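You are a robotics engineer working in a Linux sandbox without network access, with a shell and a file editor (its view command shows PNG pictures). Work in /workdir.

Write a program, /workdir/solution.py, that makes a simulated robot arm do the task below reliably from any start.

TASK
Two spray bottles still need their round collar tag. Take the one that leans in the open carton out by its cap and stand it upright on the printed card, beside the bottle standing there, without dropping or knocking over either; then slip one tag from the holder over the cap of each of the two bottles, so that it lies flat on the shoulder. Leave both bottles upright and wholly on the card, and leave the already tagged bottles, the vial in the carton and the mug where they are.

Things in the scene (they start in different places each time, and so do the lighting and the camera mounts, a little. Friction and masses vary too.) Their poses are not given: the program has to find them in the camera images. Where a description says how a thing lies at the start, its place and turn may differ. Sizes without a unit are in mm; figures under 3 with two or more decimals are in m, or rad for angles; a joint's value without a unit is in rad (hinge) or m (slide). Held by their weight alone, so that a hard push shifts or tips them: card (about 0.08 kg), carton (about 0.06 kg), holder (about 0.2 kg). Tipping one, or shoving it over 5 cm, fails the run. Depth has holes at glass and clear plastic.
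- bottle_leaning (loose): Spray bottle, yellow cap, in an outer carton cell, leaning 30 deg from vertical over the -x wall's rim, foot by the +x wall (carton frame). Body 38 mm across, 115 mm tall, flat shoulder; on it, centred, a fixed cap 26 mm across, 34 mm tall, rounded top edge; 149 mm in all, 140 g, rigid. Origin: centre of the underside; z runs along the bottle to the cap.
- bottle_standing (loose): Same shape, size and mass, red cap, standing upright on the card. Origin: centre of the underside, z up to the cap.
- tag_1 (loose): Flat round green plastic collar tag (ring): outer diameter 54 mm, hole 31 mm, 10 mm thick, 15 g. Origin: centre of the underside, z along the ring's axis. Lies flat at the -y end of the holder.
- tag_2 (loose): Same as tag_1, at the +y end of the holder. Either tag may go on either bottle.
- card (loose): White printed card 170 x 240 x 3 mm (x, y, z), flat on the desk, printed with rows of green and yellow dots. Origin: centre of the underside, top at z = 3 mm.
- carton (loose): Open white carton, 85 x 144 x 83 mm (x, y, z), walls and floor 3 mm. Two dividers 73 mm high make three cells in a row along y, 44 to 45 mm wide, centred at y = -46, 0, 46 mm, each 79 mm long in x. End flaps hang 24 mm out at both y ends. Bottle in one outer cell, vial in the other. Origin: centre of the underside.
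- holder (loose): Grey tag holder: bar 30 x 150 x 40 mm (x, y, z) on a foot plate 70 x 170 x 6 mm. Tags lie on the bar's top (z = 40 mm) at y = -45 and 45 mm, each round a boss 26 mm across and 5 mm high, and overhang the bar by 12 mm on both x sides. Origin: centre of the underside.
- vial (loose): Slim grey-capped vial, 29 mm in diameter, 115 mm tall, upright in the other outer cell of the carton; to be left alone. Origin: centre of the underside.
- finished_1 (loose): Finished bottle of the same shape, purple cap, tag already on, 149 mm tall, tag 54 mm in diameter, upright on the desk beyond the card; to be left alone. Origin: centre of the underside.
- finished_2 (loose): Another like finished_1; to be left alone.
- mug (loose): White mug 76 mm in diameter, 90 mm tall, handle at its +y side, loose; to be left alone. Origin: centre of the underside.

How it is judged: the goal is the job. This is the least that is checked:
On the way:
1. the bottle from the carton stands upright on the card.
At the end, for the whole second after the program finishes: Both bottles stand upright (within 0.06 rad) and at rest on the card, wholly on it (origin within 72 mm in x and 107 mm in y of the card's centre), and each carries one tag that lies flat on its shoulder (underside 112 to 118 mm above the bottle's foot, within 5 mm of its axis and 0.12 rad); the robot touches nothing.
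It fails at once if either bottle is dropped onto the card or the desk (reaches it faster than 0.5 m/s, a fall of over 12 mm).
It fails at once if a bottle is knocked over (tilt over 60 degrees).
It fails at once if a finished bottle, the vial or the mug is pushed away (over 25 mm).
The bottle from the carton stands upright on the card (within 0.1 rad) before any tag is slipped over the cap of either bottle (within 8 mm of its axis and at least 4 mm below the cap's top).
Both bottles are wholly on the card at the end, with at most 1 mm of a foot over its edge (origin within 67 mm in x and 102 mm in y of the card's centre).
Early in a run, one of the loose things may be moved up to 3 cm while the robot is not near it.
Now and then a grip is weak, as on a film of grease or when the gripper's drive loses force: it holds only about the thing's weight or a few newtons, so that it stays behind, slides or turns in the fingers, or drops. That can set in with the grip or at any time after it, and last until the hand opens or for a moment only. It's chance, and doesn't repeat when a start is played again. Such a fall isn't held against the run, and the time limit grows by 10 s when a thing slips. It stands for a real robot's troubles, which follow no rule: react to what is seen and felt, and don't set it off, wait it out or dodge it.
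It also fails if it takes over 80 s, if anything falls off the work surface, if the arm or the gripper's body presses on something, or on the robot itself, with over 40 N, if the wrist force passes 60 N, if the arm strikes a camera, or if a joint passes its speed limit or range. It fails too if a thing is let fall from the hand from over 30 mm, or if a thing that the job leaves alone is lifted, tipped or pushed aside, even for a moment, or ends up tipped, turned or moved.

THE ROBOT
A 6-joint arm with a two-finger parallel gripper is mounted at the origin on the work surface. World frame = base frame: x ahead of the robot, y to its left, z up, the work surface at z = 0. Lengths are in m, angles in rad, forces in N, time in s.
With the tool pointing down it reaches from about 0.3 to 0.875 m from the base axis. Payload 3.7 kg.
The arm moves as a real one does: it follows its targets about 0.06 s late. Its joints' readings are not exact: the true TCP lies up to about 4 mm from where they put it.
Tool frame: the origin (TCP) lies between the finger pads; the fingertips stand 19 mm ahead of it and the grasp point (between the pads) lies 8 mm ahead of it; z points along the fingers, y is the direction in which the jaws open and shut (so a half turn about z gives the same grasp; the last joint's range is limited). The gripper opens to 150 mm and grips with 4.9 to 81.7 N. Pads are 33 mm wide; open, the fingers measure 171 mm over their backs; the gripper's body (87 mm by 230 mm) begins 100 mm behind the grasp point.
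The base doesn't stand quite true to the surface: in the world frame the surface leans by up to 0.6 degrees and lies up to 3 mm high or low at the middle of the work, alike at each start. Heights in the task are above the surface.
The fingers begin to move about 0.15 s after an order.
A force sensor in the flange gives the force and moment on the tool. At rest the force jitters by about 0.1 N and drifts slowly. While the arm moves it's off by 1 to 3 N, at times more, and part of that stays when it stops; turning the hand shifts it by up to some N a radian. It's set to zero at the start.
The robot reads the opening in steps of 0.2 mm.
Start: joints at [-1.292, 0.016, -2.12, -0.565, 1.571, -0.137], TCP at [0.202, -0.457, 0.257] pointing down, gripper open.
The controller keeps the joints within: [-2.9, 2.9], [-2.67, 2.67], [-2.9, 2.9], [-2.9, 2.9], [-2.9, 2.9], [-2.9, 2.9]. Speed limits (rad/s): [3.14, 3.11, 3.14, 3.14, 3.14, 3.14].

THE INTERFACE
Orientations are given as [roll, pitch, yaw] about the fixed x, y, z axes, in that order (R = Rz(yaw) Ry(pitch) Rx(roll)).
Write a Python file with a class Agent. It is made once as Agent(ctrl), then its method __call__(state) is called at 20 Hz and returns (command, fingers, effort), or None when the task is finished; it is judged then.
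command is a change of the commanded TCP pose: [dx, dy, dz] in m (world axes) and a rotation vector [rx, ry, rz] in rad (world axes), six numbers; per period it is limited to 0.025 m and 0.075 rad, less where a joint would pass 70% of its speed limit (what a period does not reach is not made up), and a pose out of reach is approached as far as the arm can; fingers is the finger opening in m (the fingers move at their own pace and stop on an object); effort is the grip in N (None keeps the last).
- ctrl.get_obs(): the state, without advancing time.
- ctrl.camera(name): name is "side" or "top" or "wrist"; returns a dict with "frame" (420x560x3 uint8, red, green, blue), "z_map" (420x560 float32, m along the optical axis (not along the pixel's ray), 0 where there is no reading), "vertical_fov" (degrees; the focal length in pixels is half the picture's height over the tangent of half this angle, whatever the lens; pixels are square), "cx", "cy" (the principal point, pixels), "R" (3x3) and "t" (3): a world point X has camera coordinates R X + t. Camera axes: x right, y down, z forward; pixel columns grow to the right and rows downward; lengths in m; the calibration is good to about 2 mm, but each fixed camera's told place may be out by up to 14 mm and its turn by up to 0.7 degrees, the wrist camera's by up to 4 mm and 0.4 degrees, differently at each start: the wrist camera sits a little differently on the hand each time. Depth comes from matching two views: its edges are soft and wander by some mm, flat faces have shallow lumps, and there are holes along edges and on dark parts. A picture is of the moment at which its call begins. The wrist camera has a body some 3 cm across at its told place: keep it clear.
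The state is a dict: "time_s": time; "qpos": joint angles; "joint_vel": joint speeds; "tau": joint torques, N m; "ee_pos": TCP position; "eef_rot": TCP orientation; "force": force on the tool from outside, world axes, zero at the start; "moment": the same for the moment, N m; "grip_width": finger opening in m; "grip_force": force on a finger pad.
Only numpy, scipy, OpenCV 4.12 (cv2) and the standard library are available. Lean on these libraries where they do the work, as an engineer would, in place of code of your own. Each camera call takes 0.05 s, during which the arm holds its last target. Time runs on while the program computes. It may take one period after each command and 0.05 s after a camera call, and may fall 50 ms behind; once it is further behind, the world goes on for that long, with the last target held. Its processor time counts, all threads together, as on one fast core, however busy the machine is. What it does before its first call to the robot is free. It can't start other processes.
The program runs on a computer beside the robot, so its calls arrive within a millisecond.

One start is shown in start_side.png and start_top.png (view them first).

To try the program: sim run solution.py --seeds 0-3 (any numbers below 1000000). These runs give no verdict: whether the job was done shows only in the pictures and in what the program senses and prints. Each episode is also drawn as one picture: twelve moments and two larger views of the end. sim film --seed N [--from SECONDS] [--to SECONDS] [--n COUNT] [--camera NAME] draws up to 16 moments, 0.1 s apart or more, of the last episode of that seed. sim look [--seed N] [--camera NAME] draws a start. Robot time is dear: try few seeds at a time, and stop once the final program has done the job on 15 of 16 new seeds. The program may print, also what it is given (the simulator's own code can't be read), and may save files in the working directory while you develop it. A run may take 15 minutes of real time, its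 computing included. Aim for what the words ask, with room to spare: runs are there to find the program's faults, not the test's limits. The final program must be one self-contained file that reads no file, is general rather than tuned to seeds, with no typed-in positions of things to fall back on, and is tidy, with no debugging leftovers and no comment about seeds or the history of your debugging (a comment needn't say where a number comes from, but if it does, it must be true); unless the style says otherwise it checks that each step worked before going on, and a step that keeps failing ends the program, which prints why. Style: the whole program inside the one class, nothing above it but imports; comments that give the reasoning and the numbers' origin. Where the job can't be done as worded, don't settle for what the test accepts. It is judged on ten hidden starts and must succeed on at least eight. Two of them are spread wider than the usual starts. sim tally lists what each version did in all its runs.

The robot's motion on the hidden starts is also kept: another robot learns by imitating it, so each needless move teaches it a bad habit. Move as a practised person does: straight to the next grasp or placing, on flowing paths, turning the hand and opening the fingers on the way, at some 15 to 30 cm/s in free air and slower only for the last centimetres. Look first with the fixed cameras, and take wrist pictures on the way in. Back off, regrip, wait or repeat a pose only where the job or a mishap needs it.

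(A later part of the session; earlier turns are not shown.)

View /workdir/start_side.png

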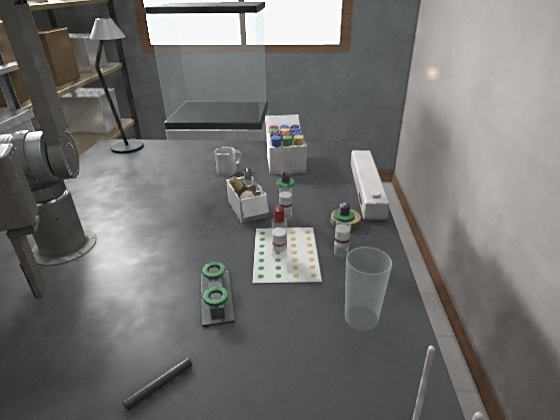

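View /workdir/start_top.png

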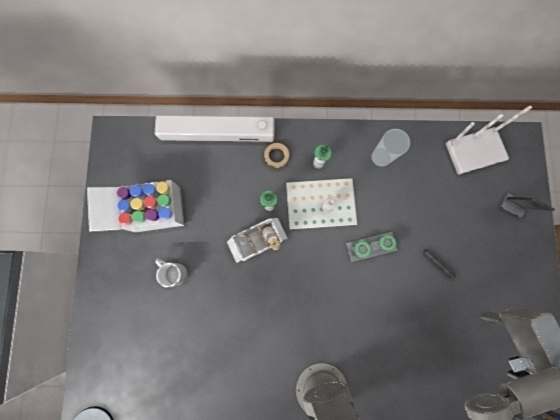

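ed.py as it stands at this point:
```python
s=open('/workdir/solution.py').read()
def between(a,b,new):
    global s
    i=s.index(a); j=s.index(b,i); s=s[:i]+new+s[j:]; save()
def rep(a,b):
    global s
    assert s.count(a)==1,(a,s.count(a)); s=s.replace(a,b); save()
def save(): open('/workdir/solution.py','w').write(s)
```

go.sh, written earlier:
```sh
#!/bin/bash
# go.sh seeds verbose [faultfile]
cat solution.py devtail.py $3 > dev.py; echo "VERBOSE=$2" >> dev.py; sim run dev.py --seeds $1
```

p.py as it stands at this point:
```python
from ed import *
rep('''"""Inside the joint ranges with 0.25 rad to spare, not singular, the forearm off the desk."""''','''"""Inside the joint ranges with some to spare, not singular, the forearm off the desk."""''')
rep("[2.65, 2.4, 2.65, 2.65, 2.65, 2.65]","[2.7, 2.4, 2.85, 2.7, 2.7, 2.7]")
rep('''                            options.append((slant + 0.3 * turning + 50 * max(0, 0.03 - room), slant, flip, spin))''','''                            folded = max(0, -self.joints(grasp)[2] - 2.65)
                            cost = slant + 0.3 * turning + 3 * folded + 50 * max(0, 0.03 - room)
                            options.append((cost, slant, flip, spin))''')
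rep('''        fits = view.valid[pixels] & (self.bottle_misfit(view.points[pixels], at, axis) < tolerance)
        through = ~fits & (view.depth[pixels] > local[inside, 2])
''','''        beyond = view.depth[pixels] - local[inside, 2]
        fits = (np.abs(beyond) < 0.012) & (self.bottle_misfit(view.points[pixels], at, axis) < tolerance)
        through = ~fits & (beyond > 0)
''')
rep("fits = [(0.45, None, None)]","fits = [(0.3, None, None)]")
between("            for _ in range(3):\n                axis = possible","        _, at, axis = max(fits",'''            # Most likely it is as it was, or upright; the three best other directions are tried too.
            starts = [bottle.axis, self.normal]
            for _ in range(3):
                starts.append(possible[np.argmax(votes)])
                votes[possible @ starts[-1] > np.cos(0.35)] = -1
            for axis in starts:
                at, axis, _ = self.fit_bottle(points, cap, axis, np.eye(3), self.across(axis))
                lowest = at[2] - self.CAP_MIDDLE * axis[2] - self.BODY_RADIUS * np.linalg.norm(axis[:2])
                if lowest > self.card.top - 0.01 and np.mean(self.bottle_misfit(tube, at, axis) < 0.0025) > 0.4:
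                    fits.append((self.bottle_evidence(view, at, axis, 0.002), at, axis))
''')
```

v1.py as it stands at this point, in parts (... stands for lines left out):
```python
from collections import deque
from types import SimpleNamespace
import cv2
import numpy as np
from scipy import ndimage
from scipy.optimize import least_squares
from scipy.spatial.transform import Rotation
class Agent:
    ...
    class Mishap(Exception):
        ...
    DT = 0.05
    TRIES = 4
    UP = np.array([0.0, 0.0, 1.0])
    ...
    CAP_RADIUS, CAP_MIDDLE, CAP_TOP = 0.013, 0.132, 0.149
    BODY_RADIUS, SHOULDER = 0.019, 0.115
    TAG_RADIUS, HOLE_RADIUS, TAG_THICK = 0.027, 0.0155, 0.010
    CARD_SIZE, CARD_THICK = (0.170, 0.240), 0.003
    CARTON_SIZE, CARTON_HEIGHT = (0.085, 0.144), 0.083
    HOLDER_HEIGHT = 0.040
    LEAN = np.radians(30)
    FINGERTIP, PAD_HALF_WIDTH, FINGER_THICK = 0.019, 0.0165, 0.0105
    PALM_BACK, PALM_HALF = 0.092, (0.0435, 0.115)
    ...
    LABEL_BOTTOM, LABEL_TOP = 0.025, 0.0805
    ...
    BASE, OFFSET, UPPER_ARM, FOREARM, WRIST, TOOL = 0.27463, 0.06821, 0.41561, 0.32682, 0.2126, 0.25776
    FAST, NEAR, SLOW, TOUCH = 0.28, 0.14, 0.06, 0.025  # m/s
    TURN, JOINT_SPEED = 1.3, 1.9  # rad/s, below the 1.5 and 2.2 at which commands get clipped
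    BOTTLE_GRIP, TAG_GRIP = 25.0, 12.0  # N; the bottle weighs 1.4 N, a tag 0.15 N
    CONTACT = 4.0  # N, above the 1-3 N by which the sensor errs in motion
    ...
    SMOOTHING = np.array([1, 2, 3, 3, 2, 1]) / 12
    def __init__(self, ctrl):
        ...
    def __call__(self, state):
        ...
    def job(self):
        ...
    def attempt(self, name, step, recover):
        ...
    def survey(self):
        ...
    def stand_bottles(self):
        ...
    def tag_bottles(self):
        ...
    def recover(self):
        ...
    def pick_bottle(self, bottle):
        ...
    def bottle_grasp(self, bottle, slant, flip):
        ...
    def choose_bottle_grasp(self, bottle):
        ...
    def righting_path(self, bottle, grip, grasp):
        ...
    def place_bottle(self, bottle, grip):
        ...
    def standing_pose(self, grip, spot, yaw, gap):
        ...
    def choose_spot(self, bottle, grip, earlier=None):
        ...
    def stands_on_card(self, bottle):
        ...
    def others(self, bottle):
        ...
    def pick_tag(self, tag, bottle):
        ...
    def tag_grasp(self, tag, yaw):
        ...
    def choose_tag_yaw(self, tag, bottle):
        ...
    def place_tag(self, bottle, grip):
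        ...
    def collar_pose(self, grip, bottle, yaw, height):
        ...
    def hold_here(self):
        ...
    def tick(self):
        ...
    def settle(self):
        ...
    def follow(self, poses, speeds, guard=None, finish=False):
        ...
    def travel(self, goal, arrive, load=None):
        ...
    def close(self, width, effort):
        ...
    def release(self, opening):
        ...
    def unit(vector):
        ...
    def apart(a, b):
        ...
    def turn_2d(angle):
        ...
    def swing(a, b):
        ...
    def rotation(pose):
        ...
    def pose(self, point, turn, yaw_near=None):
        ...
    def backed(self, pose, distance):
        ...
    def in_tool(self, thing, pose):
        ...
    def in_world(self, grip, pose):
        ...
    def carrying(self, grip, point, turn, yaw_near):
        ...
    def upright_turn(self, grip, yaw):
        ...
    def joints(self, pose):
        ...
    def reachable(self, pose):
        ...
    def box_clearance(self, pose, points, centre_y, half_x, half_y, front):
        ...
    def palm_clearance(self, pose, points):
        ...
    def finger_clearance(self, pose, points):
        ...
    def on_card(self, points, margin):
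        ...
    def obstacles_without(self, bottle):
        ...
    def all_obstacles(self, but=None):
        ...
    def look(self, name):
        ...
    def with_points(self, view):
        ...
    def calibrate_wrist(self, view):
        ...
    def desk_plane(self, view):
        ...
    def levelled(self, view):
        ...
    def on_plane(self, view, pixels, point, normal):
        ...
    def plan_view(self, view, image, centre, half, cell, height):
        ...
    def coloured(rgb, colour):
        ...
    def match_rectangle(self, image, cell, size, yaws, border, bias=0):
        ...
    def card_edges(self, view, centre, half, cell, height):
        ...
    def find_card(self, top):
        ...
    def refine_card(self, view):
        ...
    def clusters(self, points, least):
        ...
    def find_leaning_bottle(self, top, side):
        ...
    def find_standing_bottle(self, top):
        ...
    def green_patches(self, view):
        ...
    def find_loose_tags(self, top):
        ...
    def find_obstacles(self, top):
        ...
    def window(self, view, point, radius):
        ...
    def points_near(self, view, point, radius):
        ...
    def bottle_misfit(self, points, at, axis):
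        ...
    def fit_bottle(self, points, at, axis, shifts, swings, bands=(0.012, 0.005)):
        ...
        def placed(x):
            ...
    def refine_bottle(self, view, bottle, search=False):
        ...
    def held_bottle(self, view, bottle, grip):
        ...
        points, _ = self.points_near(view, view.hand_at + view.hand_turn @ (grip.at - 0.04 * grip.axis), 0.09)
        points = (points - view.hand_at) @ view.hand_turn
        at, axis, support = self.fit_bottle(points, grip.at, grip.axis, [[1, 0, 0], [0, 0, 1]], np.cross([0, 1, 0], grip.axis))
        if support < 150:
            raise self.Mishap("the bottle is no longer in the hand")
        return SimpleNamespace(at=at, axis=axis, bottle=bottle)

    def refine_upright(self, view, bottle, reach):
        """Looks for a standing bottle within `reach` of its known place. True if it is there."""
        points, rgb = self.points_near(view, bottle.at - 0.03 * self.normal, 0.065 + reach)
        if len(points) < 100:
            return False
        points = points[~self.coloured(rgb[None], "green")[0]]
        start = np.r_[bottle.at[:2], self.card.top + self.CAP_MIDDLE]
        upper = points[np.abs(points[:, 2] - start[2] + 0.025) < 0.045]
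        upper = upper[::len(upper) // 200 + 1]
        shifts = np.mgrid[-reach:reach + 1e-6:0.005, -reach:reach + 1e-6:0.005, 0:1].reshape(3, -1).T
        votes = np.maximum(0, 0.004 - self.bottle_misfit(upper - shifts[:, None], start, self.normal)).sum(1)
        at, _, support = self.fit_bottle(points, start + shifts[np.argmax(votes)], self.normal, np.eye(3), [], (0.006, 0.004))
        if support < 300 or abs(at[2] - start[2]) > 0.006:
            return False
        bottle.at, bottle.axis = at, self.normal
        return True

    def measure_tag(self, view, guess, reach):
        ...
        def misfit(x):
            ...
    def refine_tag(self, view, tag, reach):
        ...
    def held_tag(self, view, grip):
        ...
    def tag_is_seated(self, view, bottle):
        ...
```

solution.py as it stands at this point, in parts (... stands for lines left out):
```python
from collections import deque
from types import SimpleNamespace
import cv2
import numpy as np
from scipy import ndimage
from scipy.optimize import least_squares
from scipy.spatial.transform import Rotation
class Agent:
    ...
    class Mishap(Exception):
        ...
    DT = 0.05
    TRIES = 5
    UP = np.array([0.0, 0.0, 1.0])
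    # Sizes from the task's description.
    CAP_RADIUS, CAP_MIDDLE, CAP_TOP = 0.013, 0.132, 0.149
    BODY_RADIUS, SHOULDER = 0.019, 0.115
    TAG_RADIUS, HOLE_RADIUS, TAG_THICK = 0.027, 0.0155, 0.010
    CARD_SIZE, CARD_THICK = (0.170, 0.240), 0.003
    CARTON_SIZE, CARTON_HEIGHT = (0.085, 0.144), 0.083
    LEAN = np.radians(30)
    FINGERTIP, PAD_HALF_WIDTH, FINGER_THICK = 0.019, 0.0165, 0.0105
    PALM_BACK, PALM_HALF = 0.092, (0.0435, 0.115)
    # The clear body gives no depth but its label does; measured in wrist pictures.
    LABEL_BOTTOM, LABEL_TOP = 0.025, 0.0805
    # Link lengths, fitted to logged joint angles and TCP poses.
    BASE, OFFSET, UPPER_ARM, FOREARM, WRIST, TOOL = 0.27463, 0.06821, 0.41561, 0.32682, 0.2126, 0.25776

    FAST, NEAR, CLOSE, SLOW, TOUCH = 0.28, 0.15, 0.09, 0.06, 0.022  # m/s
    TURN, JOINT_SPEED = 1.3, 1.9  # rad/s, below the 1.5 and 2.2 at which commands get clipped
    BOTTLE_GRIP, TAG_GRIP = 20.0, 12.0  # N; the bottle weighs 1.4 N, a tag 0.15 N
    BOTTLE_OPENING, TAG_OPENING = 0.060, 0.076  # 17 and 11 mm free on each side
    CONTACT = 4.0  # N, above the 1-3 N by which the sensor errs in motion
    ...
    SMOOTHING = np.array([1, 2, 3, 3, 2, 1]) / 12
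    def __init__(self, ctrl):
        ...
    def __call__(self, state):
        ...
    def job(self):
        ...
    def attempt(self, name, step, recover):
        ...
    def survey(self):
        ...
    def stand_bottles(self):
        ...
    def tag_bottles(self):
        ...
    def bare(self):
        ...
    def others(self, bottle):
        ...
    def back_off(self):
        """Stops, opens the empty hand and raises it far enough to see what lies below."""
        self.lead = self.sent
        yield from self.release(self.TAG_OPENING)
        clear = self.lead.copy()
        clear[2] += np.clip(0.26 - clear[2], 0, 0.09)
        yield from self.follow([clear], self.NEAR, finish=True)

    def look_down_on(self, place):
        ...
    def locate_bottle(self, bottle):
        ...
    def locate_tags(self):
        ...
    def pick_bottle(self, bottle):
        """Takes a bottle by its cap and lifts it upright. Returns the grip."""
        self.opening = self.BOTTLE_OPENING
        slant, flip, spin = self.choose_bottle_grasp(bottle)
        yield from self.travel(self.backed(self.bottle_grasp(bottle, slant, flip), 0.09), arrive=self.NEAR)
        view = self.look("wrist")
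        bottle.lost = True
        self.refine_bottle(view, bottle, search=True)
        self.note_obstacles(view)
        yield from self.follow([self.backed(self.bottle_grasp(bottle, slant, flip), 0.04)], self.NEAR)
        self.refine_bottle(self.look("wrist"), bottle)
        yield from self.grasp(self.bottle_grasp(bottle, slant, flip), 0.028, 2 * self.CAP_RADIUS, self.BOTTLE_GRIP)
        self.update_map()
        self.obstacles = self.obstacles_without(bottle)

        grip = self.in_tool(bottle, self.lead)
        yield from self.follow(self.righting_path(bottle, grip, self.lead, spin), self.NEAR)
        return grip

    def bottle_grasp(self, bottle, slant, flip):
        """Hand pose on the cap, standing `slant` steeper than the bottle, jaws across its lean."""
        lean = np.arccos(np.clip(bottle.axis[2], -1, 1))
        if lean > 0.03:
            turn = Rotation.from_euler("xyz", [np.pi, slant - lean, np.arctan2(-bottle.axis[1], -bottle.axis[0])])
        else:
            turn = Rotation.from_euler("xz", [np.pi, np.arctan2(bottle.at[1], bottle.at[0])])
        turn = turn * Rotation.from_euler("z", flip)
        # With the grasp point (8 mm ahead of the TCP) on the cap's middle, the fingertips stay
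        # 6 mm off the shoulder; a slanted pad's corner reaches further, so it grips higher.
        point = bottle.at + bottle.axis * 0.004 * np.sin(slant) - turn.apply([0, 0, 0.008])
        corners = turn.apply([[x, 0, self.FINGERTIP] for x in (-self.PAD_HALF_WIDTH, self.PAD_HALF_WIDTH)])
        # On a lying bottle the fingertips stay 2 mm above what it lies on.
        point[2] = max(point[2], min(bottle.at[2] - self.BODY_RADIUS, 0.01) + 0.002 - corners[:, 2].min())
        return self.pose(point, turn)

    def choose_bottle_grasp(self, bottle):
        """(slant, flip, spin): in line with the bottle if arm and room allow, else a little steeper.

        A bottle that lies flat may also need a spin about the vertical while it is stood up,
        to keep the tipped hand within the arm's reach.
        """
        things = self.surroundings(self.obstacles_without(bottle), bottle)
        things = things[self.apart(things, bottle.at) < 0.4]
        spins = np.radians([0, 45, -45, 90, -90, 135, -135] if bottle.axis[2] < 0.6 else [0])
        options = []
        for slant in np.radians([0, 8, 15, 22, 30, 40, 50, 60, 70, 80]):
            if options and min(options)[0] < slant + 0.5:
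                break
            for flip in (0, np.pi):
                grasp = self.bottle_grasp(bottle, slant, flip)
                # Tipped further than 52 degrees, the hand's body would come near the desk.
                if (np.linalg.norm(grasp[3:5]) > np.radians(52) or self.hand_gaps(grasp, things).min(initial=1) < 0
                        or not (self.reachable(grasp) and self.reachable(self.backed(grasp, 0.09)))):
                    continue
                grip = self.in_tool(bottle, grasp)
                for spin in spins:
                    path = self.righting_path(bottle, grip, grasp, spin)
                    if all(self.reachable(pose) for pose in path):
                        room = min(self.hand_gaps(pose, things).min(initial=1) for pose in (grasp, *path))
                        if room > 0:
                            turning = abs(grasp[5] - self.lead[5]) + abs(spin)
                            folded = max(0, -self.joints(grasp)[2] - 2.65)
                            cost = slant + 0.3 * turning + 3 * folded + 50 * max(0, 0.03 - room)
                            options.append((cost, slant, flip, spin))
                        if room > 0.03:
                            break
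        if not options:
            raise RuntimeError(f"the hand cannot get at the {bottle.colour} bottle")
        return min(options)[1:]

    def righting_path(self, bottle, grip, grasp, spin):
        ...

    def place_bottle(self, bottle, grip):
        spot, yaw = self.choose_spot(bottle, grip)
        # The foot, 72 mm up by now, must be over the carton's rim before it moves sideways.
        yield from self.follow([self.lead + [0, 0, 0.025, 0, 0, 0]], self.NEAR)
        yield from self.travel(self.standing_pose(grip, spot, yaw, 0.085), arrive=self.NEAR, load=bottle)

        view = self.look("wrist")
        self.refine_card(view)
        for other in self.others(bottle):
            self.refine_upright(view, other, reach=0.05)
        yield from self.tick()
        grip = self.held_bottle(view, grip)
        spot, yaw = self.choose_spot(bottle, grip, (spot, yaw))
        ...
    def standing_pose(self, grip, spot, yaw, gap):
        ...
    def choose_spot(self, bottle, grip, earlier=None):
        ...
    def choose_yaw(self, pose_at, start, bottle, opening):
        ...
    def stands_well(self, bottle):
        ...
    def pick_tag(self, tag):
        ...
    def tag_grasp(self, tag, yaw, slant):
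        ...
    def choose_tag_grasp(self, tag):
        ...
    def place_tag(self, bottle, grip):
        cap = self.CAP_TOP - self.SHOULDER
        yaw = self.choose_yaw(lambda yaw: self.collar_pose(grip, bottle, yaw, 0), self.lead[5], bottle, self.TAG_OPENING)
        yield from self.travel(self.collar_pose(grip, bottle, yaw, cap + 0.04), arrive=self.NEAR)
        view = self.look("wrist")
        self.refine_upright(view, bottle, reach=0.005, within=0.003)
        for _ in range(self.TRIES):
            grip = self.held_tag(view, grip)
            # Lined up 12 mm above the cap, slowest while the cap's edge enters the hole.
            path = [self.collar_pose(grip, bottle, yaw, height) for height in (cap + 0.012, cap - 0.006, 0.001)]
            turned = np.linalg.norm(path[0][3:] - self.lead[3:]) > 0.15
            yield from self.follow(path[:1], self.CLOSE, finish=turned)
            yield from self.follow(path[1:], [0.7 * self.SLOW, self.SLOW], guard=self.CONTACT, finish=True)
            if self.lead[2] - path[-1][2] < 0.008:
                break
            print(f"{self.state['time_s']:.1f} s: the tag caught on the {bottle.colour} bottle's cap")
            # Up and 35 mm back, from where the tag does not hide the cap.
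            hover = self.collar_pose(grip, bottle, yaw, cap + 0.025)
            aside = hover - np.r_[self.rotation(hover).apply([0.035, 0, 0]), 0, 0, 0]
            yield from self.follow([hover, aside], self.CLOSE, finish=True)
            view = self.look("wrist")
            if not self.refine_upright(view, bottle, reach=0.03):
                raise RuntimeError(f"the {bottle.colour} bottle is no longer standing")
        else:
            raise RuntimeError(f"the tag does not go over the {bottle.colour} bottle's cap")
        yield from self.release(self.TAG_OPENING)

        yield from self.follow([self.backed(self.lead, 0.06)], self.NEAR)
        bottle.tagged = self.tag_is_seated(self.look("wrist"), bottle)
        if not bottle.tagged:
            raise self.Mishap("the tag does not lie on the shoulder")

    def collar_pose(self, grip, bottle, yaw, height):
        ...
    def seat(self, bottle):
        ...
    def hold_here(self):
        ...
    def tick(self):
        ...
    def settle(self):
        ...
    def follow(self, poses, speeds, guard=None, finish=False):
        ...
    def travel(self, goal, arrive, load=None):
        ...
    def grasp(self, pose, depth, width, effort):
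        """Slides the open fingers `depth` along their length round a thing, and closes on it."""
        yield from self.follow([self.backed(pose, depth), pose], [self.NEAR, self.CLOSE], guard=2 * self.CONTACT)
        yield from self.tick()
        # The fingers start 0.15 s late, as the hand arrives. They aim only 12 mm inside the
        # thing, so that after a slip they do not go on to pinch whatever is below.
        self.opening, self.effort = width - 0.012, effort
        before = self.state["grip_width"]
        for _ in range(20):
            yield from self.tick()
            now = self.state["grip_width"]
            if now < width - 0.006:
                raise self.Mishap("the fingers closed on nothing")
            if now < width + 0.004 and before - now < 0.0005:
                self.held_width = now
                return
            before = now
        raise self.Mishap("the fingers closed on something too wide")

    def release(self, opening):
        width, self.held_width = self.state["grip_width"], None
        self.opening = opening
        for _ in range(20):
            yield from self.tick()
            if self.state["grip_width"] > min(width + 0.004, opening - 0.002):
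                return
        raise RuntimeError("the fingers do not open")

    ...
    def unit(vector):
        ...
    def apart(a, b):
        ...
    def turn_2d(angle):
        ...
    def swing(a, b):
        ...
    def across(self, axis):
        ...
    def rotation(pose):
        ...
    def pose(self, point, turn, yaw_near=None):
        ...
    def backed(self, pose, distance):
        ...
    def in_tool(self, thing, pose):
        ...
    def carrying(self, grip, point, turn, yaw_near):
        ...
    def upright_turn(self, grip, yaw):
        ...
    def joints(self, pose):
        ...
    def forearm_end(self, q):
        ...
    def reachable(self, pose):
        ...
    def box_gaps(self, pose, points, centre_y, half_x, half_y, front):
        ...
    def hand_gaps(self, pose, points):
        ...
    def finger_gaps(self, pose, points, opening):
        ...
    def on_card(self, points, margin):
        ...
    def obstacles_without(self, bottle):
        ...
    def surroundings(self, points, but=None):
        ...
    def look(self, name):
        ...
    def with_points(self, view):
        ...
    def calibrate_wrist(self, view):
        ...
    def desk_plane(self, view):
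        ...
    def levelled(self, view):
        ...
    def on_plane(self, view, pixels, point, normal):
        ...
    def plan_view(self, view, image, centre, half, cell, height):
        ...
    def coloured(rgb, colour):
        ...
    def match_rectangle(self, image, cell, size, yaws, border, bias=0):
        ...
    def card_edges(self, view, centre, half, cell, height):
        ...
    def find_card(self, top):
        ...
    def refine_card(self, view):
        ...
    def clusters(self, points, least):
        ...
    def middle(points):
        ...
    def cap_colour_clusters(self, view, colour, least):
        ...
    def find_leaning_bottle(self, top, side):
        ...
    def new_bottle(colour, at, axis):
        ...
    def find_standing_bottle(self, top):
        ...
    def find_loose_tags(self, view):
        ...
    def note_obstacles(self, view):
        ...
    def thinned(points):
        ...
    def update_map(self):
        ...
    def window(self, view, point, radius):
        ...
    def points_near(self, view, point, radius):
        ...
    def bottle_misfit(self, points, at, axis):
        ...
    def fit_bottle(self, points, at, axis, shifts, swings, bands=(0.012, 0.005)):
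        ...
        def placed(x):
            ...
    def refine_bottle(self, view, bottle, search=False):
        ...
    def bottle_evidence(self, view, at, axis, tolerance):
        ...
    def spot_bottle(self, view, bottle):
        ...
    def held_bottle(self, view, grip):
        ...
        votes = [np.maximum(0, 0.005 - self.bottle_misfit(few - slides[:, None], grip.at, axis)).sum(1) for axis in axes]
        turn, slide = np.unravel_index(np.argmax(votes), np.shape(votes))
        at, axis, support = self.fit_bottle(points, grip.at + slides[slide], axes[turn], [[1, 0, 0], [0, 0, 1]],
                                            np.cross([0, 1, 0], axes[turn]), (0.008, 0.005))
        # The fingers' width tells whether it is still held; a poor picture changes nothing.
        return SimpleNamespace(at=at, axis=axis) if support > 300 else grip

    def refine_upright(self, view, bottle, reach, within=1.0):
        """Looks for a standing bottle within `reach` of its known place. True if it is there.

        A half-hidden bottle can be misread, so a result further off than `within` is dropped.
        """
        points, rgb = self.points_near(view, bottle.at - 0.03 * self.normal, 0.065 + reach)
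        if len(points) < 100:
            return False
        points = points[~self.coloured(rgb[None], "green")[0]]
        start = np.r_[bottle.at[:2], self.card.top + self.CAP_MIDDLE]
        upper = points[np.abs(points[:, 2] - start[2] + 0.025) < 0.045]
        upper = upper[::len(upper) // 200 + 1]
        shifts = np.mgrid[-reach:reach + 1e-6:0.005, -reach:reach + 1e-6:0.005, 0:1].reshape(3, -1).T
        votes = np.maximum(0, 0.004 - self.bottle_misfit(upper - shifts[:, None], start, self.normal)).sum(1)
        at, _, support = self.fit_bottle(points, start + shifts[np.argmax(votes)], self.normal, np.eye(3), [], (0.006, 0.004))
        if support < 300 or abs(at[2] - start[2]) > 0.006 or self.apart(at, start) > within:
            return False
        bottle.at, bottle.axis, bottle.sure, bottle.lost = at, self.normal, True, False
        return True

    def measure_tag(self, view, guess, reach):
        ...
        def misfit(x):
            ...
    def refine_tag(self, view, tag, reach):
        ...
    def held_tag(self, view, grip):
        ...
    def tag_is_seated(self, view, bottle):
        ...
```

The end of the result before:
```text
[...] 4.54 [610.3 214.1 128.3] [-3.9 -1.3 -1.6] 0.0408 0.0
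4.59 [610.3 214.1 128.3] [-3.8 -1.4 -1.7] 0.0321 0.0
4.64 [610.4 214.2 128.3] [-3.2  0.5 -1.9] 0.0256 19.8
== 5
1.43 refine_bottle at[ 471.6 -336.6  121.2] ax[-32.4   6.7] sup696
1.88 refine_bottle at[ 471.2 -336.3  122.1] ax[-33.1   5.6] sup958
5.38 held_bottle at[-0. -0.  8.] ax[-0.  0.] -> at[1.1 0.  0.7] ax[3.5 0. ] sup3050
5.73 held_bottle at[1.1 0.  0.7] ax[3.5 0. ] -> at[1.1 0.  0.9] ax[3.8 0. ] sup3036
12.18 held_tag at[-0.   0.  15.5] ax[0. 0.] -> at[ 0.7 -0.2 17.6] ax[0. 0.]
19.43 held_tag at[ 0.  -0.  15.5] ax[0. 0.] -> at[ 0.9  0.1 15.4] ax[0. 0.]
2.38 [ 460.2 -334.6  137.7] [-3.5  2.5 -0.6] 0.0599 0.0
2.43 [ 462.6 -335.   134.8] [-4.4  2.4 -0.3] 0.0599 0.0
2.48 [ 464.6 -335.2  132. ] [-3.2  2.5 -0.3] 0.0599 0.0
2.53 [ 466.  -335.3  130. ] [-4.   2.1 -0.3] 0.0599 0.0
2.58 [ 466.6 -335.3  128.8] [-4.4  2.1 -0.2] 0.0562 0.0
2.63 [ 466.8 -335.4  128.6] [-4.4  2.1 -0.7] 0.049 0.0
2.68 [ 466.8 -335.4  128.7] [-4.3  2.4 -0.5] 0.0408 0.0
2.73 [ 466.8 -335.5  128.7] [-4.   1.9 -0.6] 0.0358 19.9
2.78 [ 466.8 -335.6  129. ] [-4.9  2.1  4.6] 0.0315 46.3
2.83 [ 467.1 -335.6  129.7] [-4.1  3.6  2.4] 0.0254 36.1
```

```bash
cd /workdir; rm rec/r[1-5].pkl; cat > p.py <<'E'
from ed import *
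between("    def bottle_grasp(","        corners =",'''    def bottle_grasp(self, bottle, slant, flip):
        """Hand pose on the cap, standing `slant` steeper than the bottle, jaws across its lean."""
        ahead = -bottle.axis if bottle.axis[2] < 0.98 else bottle.at
        turn = self.swing(self.UP, bottle.axis) * Rotation.from_euler("xyz", [np.pi, slant, np.arctan2(ahead[1], ahead[0])])
        turn = turn * Rotation.from_euler("z", flip)
        # The pads' leading corner stays 4.5 mm off the shoulder.
        corner = self.FINGERTIP - self.GRASP_POINT, self.PAD_HALF_WIDTH
        higher = self.SHOULDER + 0.0045 - self.CAP_MIDDLE + corner[0] * np.cos(slant) + corner[1] * np.sin(slant)
        point = bottle.at + higher * bottle.axis - turn.apply([0, 0, self.GRASP_POINT])
''')
rep("    FINGERTIP, PAD_HALF_WIDTH, FINGER_THICK = 0.019, 0.0165, 0.0105","    GRASP_POINT, FINGERTIP, PAD_HALF_WIDTH, FINGER_THICK = 0.008, 0.019, 0.0165, 0.0105")
rep('''"""(slant, flip, spin): in line with the bottle if arm and room allow, else a little steeper.

        A bottle''','''"""(slant, flip, spin) with the least tipping and turning that arm and room allow.

        The hand is at least 20 degrees steeper than the bottle: seen along its axis the cap
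        gives too little depth to measure, and the slant shows it to the camera from the side.
        A bottle''')
rep("[0, 8, 15, 22, 30, 40, 50, 60, 70, 80]","[20, 30, 40, 50, 60, 70, 80]")
rep('''                            cost = slant + 0.3 * turning + 3 * folded + 50 * max(0, 0.03 - room)''','''                            # Flipped, the camera's own 19 degrees come off the slant instead of adding to it.
                            end_on = flip > 0 and slant < 0.8
                            cost = slant + 0.3 * turning + 3 * folded + 2 * end_on + 50 * max(0, 0.03 - room)''')
between("        before = self.state[\"grip_width\"]","    def release",'''        widths = deque([self.state["grip_width"]], maxlen=6)
        for _ in range(30):
            yield from self.tick()
            widths.append(self.state["grip_width"])
            if widths[-1] < width - 0.006:
                raise self.Mishap("the fingers closed on nothing")
            if widths[-1] < width + 0.004 and widths[-2] - widths[-1] < 0.0005:
                self.held_width = widths[-1]
                return
            if self.state["grip_force"] > 1 and widths[0] - widths[-1] < 0.0005:
                break
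        raise self.Mishap("the fingers closed on something too wide")

''')
between("        view = self.look(\"wrist\")\n        self.refine_upright(view, bottle, reach=0.005, within","        yield from self.release(self.TAG_OPENING)\n\n        yield from self.follow([self.backed(self.lead, 0.06)]",'''        view, known = self.look("wrist"), bottle.at
        grip = self.held_tag(view, grip)
        # The hole has 2.5 mm of play. The tag half hides the cap here, so a picture that differs
        # by more from the last one needs a clearer look; one that agrees is averaged with it.
        self.refine_upright(view, bottle, reach=0.005)
        doubt = self.apart(bottle.at, known) > 0.003
        bottle.at = (bottle.at + known) / 2
        for _ in range(self.TRIES):
            if doubt:
                hover = self.collar_pose(grip, bottle, yaw, cap + 0.025)
                aside = hover - np.r_[self.rotation(hover).apply([0.035, 0, 0]), 0, 0, 0]
                yield from self.follow([np.r_[self.lead[:2], hover[2:]], aside], self.CLOSE, finish=True)
                view = self.look("wrist")
                grip = self.held_tag(view, grip)
                if not self.refine_upright(view, bottle, reach=0.03):
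                    raise RuntimeError(f"the {bottle.colour} bottle is no longer standing")
            # Lined up 12 mm above the cap, slowest while the cap's edge enters the hole.
            path = [self.collar_pose(grip, bottle, yaw, height) for height in (cap + 0.012, cap - 0.006, 0.001)]
            yield from self.follow(path[:1], self.CLOSE, finish=doubt or np.linalg.norm(path[0][3:] - self.lead[3:]) > 0.15)
            yield from self.follow(path[1:], [0.7 * self.SLOW, self.SLOW], guard=self.CONTACT, finish=True)
            doubt = self.lead[2] - path[-1][2] > 0.008
            if not doubt:
                break
            print(f"{self.state['time_s']:.1f} s: the tag caught on the {bottle.colour} bottle's cap")
        else:
            raise RuntimeError(f"the tag does not go over the {bottle.colour} bottle's cap")
''')
rep('''    def refine_upright(self, view, bottle, reach, within=1.0):
        """Looks for a standing bottle within `reach` of its known place. True if it is there.

        A half-hidden bottle can be misread, so a result further off than `within` is dropped.
        """''','''    def refine_upright(self, view, bottle, reach):
        """Looks for a standing bottle within `reach` of its known place. True if it is there."""''')
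rep(" or self.apart(at, start) > within","")
E
python3 p.py; ./go.sh 2-3 1;  ./go.sh 8-11 1; sim tally | tail -2
```

```text
seed 2: ran (24.57 s, 0.37 s of it while the program computed)
  peaks (forces smoothed over 0.04 s; joint_speed as a share of its limit): {'wrist_N': 10.69, 'joint_speed': 0.61}
  printed:
    3.0 s, trying to stand the bottles on the card: it slipped out of the fingers
    rec 8527642 t 23.2
    0.00 find_loose_tags top['at[519.4 208.1  39. ] ax[0.1 0.4]', 'at[510.  119.9  39. ] ax[0.1 0.4]']
    0.00 choose_bottle_grasp [20.  0.  0.]
    1.22 refine_bottle at[ 399.  -374.9  129. ] ax[-27.   11.5] sup2688
    1.57 refine_bottle at[ 399.  -374.8  129.4] ax[-27.   11.1] sup3372
    2.52 find_loose_tags top['at[519.6 208.2  37.8] ax[0.1 0.4]', 'at[510.  119.9  40.1] ax[0.1 0.4]']
    4.07 spot_bottle True at[ 397.6 -375.4  130.5] ax[-26.5  10.4]
    4.07 choose_bottle_grasp [20.  0.  0.]
    4.57 refine_bottle at[ 397.6 -375.8  130.4] ax[-26.7  10.1] sup2823
    4.97 refine_bottle at[ 397.7 -375.7  130.6] ax[-26.3  10.4] sup3484
    5.92 find_loose_tags top['at[519.8 208.4  39.4] ax[0.1 0.4]', 'at[510.4 120.2  38.4] ax[0.1 0.4]']
    6.62 choose_yaw -22
    6.62 choose_spot [ 593.9 -181.7] -22
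    7.92 refine_card [ 576.3 -103. ] -0.10 3.9
    7.92 refine_upright red True at[552.7 -98.3 135.5] ax[0.1 0.4] sup2283
    8.02 held_bottle at[ 1.2 -0.  11.3] ax[-19.6   0. ] -> at[ 1.6  0.  11. ] ax[-19.5   0. ] sup5471
    8.02 choose_yaw -22
    8.02 choose_spot [ 593.4 -180.2] -22
    8.37 held_bottle at[ 1.6  0.  11. ] ax[-19.5   0. ] -> at[ 1.5  0.  11.2] ax[-19.4   0. ] sup5464
    9.57 find_loose_tags top['at[518.9 208.4  40.3] ax[0.1 0.4]', 'at[509.8 120.4  37.6] ax[0.1 0.4]']
    10.07 refine_upright yellow True at[ 595.5 -179.3  136.4] ax[0.1 0.4] sup4252
    10.07 refine_upright red True at[552.7 -98.1 137.2] ax[0.1 0.4] sup1224
    10.07 choose_tag_grasp [-81.9   0. ] bar -1.6733069350171894
    11.42 measure_tag at[501.2 121.8  43.9] ax[0.2 1.2]
    12.82 choose_yaw -82
    14.17 measure_tag at[ 586.  -147.2  199.9] ax[0.2 0.5]
    14.17 held_tag at[ 0.  -0.  15.5] ax[0. 0.] -> at[ 0.3 -0.1 15.2] ax[0. 0.]
    14.17 refine_upright yellow True at[ 596.4 -178.5  136.2] ax[0.1 0.4] sup1538
    16.32 measure_tag at[ 595.4 -179.   124.4] ax[ 0.5 -0.3]
    16.32 choose_tag_grasp [-81.9   0. ] bar -1.6733069350171894
    17.92 measure_tag at[510.5 211.2  43.5] ax[0.6 0.7]
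    19.37 choose_yaw -82
    20.72 measure_tag at[548.5 -64.3 200.7] ax[0.4 0.5]
    20.72 held_tag at[ 0.  -0.  15.5] ax[0. 0.] -> at[-0.3  0.2 15.3] ax[0. 0.]
    20.72 refine_upright red True at[552.9 -97.1 135.3] ax[0.1 0.4] sup1561
    22.87 measure_tag at[552.6 -97.6 123.8] ax[0.5 0.5]
seed 3: ran (20.25 s, 0.2 s of it while the program computed)
  peaks (forces smoothed over 0.04 s; joint_speed as a share of its limit): {'wrist_N': 12.12, 'joint_speed': 0.58}
  printed:
    rec 8515104 t 18.9
    0.00 find_loose_tags top['at[672.5 151.9  39.1] ax[0.2 0.7]', 'at[660.6 239.9  38.2] ax[0.2 0.7]']
    0.00 choose_bottle_grasp [20.  0.  0.]
    2.15 refine_bottle at[ 593.4 -179.2  129.7] ax[-29.4   1.8] sup2630
    2.50 refine_bottle at[ 593.3 -179.4  129.4] ax[-29.    1.3] sup3248
    3.45 find_loose_tags top['at[672.1 151.7  40.7] ax[0.2 0.7]', 'at[659.9 240.   39.9] ax[0.2 0.7]']
    4.20 choose_yaw -3
    4.20 choose_spot [547.2  15.9] -3
    5.25 refine_card [513.4 104. ] 0.00 5.3
    5.25 refine_upright red True at[497.7 103.2 136.3] ax[0.2 0.7] sup2706
    5.35 held_bottle at[ 1.2 -0.  11.3] ax[-19.6   0. ] -> at[ 1.4  0.  10.9] ax[-19.4   0. ] sup5189
    5.35 choose_yaw -3
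    5.35 choose_spot [543.4  24. ] -3
    5.70 held_bottle at[ 1.4  0.  10.9] ax[-19.4   0. ] -> at[ 1.3  0.  11.1] ax[-19.5   0. ] sup5351
    6.90 find_loose_tags top['at[672.5 160.2  40.8] ax[0.2 0.7]', 'at[660.  240.   38.8] ax[0.2 0.7]']
    7.40 refine_upright yellow True at[544.4  24.4 137.1] ax[0.2 0.7] sup4036
    7.40 refine_upright red True at[497.9 103.  136.2] ax[0.2 0.7] sup1387
    7.40 choose_tag_grasp [-63.1   0. ] bar 1.726238481345163
    8.40 measure_tag at[665.8 156.9  45.7] ax[0.3 0.3]
    9.80 choose_yaw -63
    10.75 measure_tag at[566.6  48.5 198.9] ax[0.1 0.4]
    10.75 held_tag at[ 0.  -0.  15.5] ax[-0.  0.] -> at[-0.  -0.1 15.2] ax[-0.  0.]
    10.75 refine_upright yellow True at[544.8  25.4 136.9] ax[0.2 0.7] sup1471
    12.90 measure_tag at[544.   24.9 125.2] ax[-0.1 -0.3]
    12.90 choose_tag_grasp [-63.1   0. ] bar 1.726238481345163
    13.95 measure_tag at[654.1 246.   45.3] ax[-0.1 -0.5]
    15.35 choose_yaw -63
    16.40 measure_tag at[521.4 126.9 198.4] ax[-0.1  0.2]
    16.40 held_tag at[ 0.  -0.  15.5] ax[0. 0.] -> at[-0.8 -0.  15.2] ax[0. 0.]
    16.40 refine_upright red True at[497.6 103.7 136.5] ax[0.2 0.7] sup1417
    18.55 measure_tag at[497.5 103.  124.8] ax[-0.5 -0. ]
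seed 2 drawn, picture: /workdir/pics/film_20_2.png
seed 3 drawn, picture: /workdir/pics/film_20_3.png
2 run
seed 8: ran (22.03 s, 0.23 s of it while the program computed)
  peaks (forces smoothed over 0.04 s; joint_speed as a share of its limit): {'wrist_N': 15.12, 'joint_speed': 0.59}
  printed:
    rec 8559259 t 20.6
    0.00 find_loose_tags top['at[ 473.6 -295.5   40.8] ax[0.4 0.6]', 'at[ 475.7 -387.8   38.2] ax[0.4 0.6]']
    0.00 choose_bottle_grasp [20.  0.  0.]
    2.98 refine_bottle at[467.5 200.2 124.7] ax[-28.6   4.3] sup2734
    3.38 refine_bottle at[467.5 199.8 124.9] ax[-28.9   4.4] sup3381
    4.33 find_loose_tags top['at[ 473.5 -294.    41.6] ax[0.4 0.6]', 'at[ 475.5 -387.3   39.4] ax[0.4 0.6]']
    5.08 choose_yaw -27
    5.08 choose_spot [492.8 -40. ] -27
    6.18 refine_card [494.7 -86. ] 0.07 4.5
    6.18 refine_upright red True at[ 527.8 -116.1  136.5] ax[0.4 0.6] sup2824
    6.28 held_bottle at[ 1.2 -0.  11.3] ax[-19.6   0. ] -> at[ 1.3  0.  11. ] ax[-19.3   0. ] sup5409
    6.28 choose_yaw -27
    6.28 choose_spot [486.3 -36.5] -27
    6.63 held_bottle at[ 1.3  0.  11. ] ax[-19.3   0. ] -> at[ 1.2  0.  10.9] ax[-19.4   0. ] sup5457
    7.83 find_loose_tags top['at[ 474.2 -294.9   41.6] ax[0.4 0.6]', 'at[ 475.8 -387.5   38.6] ax[0.4 0.6]']
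    8.33 refine_upright yellow True at[487.6 -35.  136.5] ax[0.4 0.6] sup4048
    8.33 refine_upright red True at[ 528.6 -115.8  136.9] ax[0.4 0.6] sup4292
    8.33 choose_tag_grasp [-77.2   0. ] bar -1.5533367450915583
    9.43 measure_tag at[ 474.3 -284.6   47.7] ax[0.6 1. ]
    10.83 choose_yaw -77
    11.98 measure_tag at[486.9 -65.1 199.2] ax[-0.1  0.5]
    11.98 held_tag at[ 0.  -0.  15.5] ax[-0.  0.] -> at[-1.9 -0.3 15.1] ax[-0.  0.]
    11.98 refine_upright yellow True at[488.4 -34.1 135.9] ax[0.4 0.6] sup956
    14.13 measure_tag at[487.4 -34.9 124.2] ax[0.5 0.1]
    14.13 choose_tag_grasp [-77.2   0. ] bar -1.5533367450915583
    15.58 measure_tag at[ 476.4 -374.6   48.6] ax[0.6 0.3]
    16.98 choose_yaw -77
    18.18 measure_tag at[ 523.5 -145.7  200.1] ax[0.1 0.9]
    18.18 held_tag at[ 0.  -0.  15.5] ax[-0.  0.] -> at[-1.5 -0.4 15.1] ax[-0.  0.]
    18.18 refine_upright red True at[ 529.5 -114.4  136.3] ax[0.4 0.6] sup834
    20.33 measure_tag at[ 528.1 -115.6  124.6] ax[0.6 0.3]
seed 9: ran (24.24 s, 0.24 s of it while the program computed)
  peaks (forces smoothed over 0.04 s; joint_speed as a share of its limit): {'wrist_N': 9.93, 'joint_speed': 0.61}
  printed:
    rec 8560190 t 22.8
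    0.00 find_loose_tags top['at[ 425.  -314.1   41.5] ax[0.3 0.5]', 'at[ 404.2 -404.    38. ] ax[0.3 0.5]']
    0.00 choose_bottle_grasp [20.  0.  0.]
    3.44 refine_bottle at[594.6 267.1 123.4] ax[-29.7  -4.3] sup2327
    3.89 refine_bottle at[595.3 267.1 124.7] ax[-28.6  -4.3] sup3345
    4.84 find_loose_tags top['at[ 424.4 -313.9   42.6] ax[0.3 0.5]', 'at[ 404.5 -404.4   39.2] ax[0.3 0.5]']
    5.59 choose_yaw -10
    5.59 choose_spot [ 603.6 -124.8] -10
    7.74 refine_card [ 586.4 -129. ] 0.07 3.7
    7.74 refine_upright red True at[543.1 -54.2 134.5] ax[0.3 0.5] sup1440
    7.84 held_bottle at[ 1.2  0.  11.3] ax[-19.6   0. ] -> at[ 0.8  0.  11. ] ax[-19.7   0. ] sup5489
    7.84 choose_yaw -10
    7.84 choose_spot [ 601.1 -123. ] -10
    8.19 held_bottle at[ 0.8  0.  11. ] ax[-19.7   0. ] -> at[ 0.8  0.  10.9] ax[-19.9   0. ] sup5327
    9.34 find_loose_tags top['at[ 422.1 -327.6   44.4] ax[0.3 0.5]', 'at[ 405.3 -404.4   39.3] ax[0.3 0.5]']
    9.84 refine_upright yellow True at[ 601.9 -122.9  136.6] ax[0.3 0.5] sup4064
    9.84 refine_upright red True at[543.1 -52.7 136.7] ax[0.3 0.5] sup1409
    9.84 choose_tag_grasp [60.2  0. ] bar -1.7873655103742645
    11.04 measure_tag at[ 414.8 -324.9   47.6] ax[-0.1  0.4]
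    12.49 choose_yaw 60
    13.79 measure_tag at[529.  -82.7 200.9] ax[-0.3  0.5]
    13.79 held_tag at[ 0.   0.  15.5] ax[0. 0.] -> at[-0.  -0.2 14.4] ax[0. 0.]
    13.79 refine_upright red True at[542.6 -54.  135.4] ax[0.3 0.5] sup1514
    15.99 measure_tag at[542.6 -53.7 124. ] ax[-0.2  0.1]
    15.99 choose_tag_grasp [60.2  0. ] bar -1.7873655103742645
    17.49 measure_tag at[ 394.7 -413.3   48.7] ax[-0.4  0.2]
    18.89 choose_yaw 60
    20.39 measure_tag at[ 583.4 -149.1  201.3] ax[-0.2  0.2]
    20.39 held_tag at[ 0.   0.  15.5] ax[0. 0.] -> at[ 0.3 -0.2 14.5] ax[0. 0.]
    20.39 refine_upright yellow True at[ 601.1 -123.5  136.2] ax[0.3 0.5] sup1430
    22.54 measure_tag at[ 601.4 -123.6  124.4] ax[-0.1  0.1]
seed 10: ran (21.44 s, 0.24 s of it while the program computed)
  peaks (forces smoothed over 0.04 s; joint_speed as a share of its limit): {'wrist_N': 12.88, 'joint_speed': 0.5}
  printed:
    rec 8555868 t 20.0
    0.00 find_loose_tags top['at[535.8 257.8  40.3] ax[0.3 0.2]', 'at[508.9 172.8  39.8] ax[0.3 0.2]']
    0.00 choose_bottle_grasp [20.  0.  0.]
    1.59 refine_bottle at[ 477.9 -311.5  128.5] ax[-28.5  -6.3] sup2518
    1.94 refine_bottle at[ 478.1 -311.4  128.4] ax[-28.1  -6.3] sup3275
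    2.89 find_loose_tags top['at[535.5 257.9  39.8] ax[0.3 0.2]', 'at[509.2 172.4  39.8] ax[0.3 0.2]']
    3.59 choose_yaw 13
    3.59 choose_spot [544.9 -30. ] 13
    5.39 refine_card [542.4 -22. ] -0.10 3.5
    5.39 refine_upright red True at[491.7 -97.2 134.9] ax[0.3 0.2] sup2232
    5.49 held_bottle at[ 1.2 -0.  11.3] ax[-19.6   0. ] -> at[ 1.3  0.  11.6] ax[-19.7   0. ] sup5314
    5.49 choose_yaw 13
    5.49 choose_spot [542.4 -22. ] 13
    5.84 held_bottle at[ 1.3  0.  11.6] ax[-19.7   0. ] -> at[ 1.2  0.  11.5] ax[-19.7   0. ] sup5292
    7.09 find_loose_tags top['at[535.9 257.9  39. ] ax[0.3 0.2]', 'at[508.6 172.8  40.6] ax[0.3 0.2]']
    7.59 refine_upright yellow True at[544.4 -22.3 135.4] ax[0.3 0.2] sup4108
    7.59 refine_upright red True at[492.3 -97.8 133.1] ax[0.3 0.2] sup943
    7.59 choose_tag_grasp [62.6  0. ] bar -1.8805509218672123
    8.49 measure_tag at[504.5 179.4  43.3] ax[ 0.5 -0. ]
    9.94 choose_yaw 63
    11.19 measure_tag at[493.8 -64.6 194.8] ax[ 0.5 -0.2]
    11.19 held_tag at[-0.  -0.  15.5] ax[-0.  0.] -> at[ 0.1 -0.2 15.7] ax[-0.  0.]
    11.19 refine_upright red True at[494.4 -97.9 135.2] ax[0.3 0.2] sup414
    13.39 measure_tag at[493.4 -97.8 123.3] ax[0.2 0.3]
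    13.39 choose_tag_grasp [62.6  0. ] bar -1.8805509218672123
    14.84 measure_tag at[531.7 265.2  43. ] ax[0.4 0.2]
    16.29 choose_yaw 63
    17.59 measure_tag at[543.3  11.3 196.9] ax[ 0. -0.]
    17.59 held_tag at[-0.  -0.  15.5] ax[-0.  0.] -> at[ 0.6 -0.2 15.9] ax[-0.  0.]
    17.59 refine_upright yellow True at[545.8 -22.2 135.1] ax[0.3 0.2] sup402
    19.74 measure_tag at[544.6 -22.6 122.5] ax[-0.2 -0. ]
seed 11: ran (22.93 s, 0.23 s of it while the program computed)
  peaks (forces smoothed over 0.04 s; joint_speed as a share of its limit): {'wrist_N': 15.02, 'joint_speed': 0.58}
  printed:
    rec 8560152 t 21.5
    0.00 find_loose_tags top['at[ 531.3 -274.2   39.7] ax[0.5 0.5]', 'at[ 506.1 -360.2   39.5] ax[0.5 0.5]']
    0.00 choose_bottle_grasp [20.  0.  0.]
    3.33 refine_bottle at[404.4 324.5 124.1] ax[-29.2   2.1] sup2489
    3.73 refine_bottle at[404.8 324.9 124.1] ax[-28.6   1.3] sup3295
    4.68 find_loose_tags top['at[ 532.1 -274.2   40.2] ax[0.5 0.5]', 'at[ 506.8 -360.    40.5] ax[0.5 0.5]']
    5.38 choose_yaw -39
    5.38 choose_spot [530.1  -5. ] -39
    6.83 refine_card [539.6  -6. ] -0.14 3.5
    6.83 refine_upright red True at[541.  -89.9 136.2] ax[0.5 0.5] sup2803
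    6.93 held_bottle at[ 1.2  0.  11.3] ax[-19.6   0. ] -> at[ 1.   0.  11.5] ax[-19.9   0. ] sup5437
    6.93 choose_yaw -39
    6.93 choose_spot [530.4   0.3] -39
    7.28 held_bottle at[ 1.   0.  11.5] ax[-19.9   0. ] -> at[ 1.1  0.  11.8] ax[-19.7   0. ] sup5428
    8.53 find_loose_tags top['at[ 531.7 -274.5   39. ] ax[0.5 0.5]', 'at[ 505.8 -359.5   41.2] ax[0.5 0.5]']
    9.03 refine_upright yellow True at[532.6   1.  135.1] ax[0.5 0.5] sup4077
    9.03 refine_upright red True at[541.7 -89.6 136.1] ax[0.5 0.5] sup4743
    9.03 choose_tag_grasp [-89.   0.] bar -1.866836686823989
    10.18 measure_tag at[ 539.2 -276.1   46.6] ax[0.4 1. ]
    11.58 choose_yaw -89
    12.83 measure_tag at[534.4 -27.3 197.9] ax[0.5 0.5]
    12.83 held_tag at[ 0.   0.  15.5] ax[0. 0.] -> at[-3.6  0.3 15.4] ax[0. 0.]
    12.83 refine_upright yellow True at[533.1   2.7 135.1] ax[0.5 0.5] sup840
    14.98 measure_tag at[532.3   1.8 122.8] ax[ 0.3 -0.3]
    14.98 choose_tag_grasp [-89.   0.] bar -1.866836686823989
    16.43 measure_tag at[ 512.4 -361.8   47.3] ax[0.4 0.1]
    17.83 choose_yaw -89
    19.08 measure_tag at[ 539.4 -118.5  199.3] ax[0.2 0.9]
    19.08 held_tag at[ 0.   0.  15.5] ax[0. 0.] -> at[-2.6  0.3 15.3] ax[0. 0.]
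    19.08 refine_upright red True at[542.7 -89.1 135.9] ax[0.5 0.5] sup977
    21.23 measure_tag at[541.5 -89.2 123.3] ax[0.5 0.1]
seed 8 drawn, picture: /workdir/pics/film_24_8.png
seed 9 drawn, picture: /workdir/pics/film_24_9.png
seed 10 drawn, picture: /workdir/pics/film_24_10.png
seed 11 drawn, picture: /workdir/pics/film_24_11.png
4 run
version 6, dev.py: 6 runs, on seeds 2-3,8-11; peak wrist force 15 N, highest fall 0 mm, largest shift of a thing to be left alone 3 mm
The program as it stands hasn't run.
```

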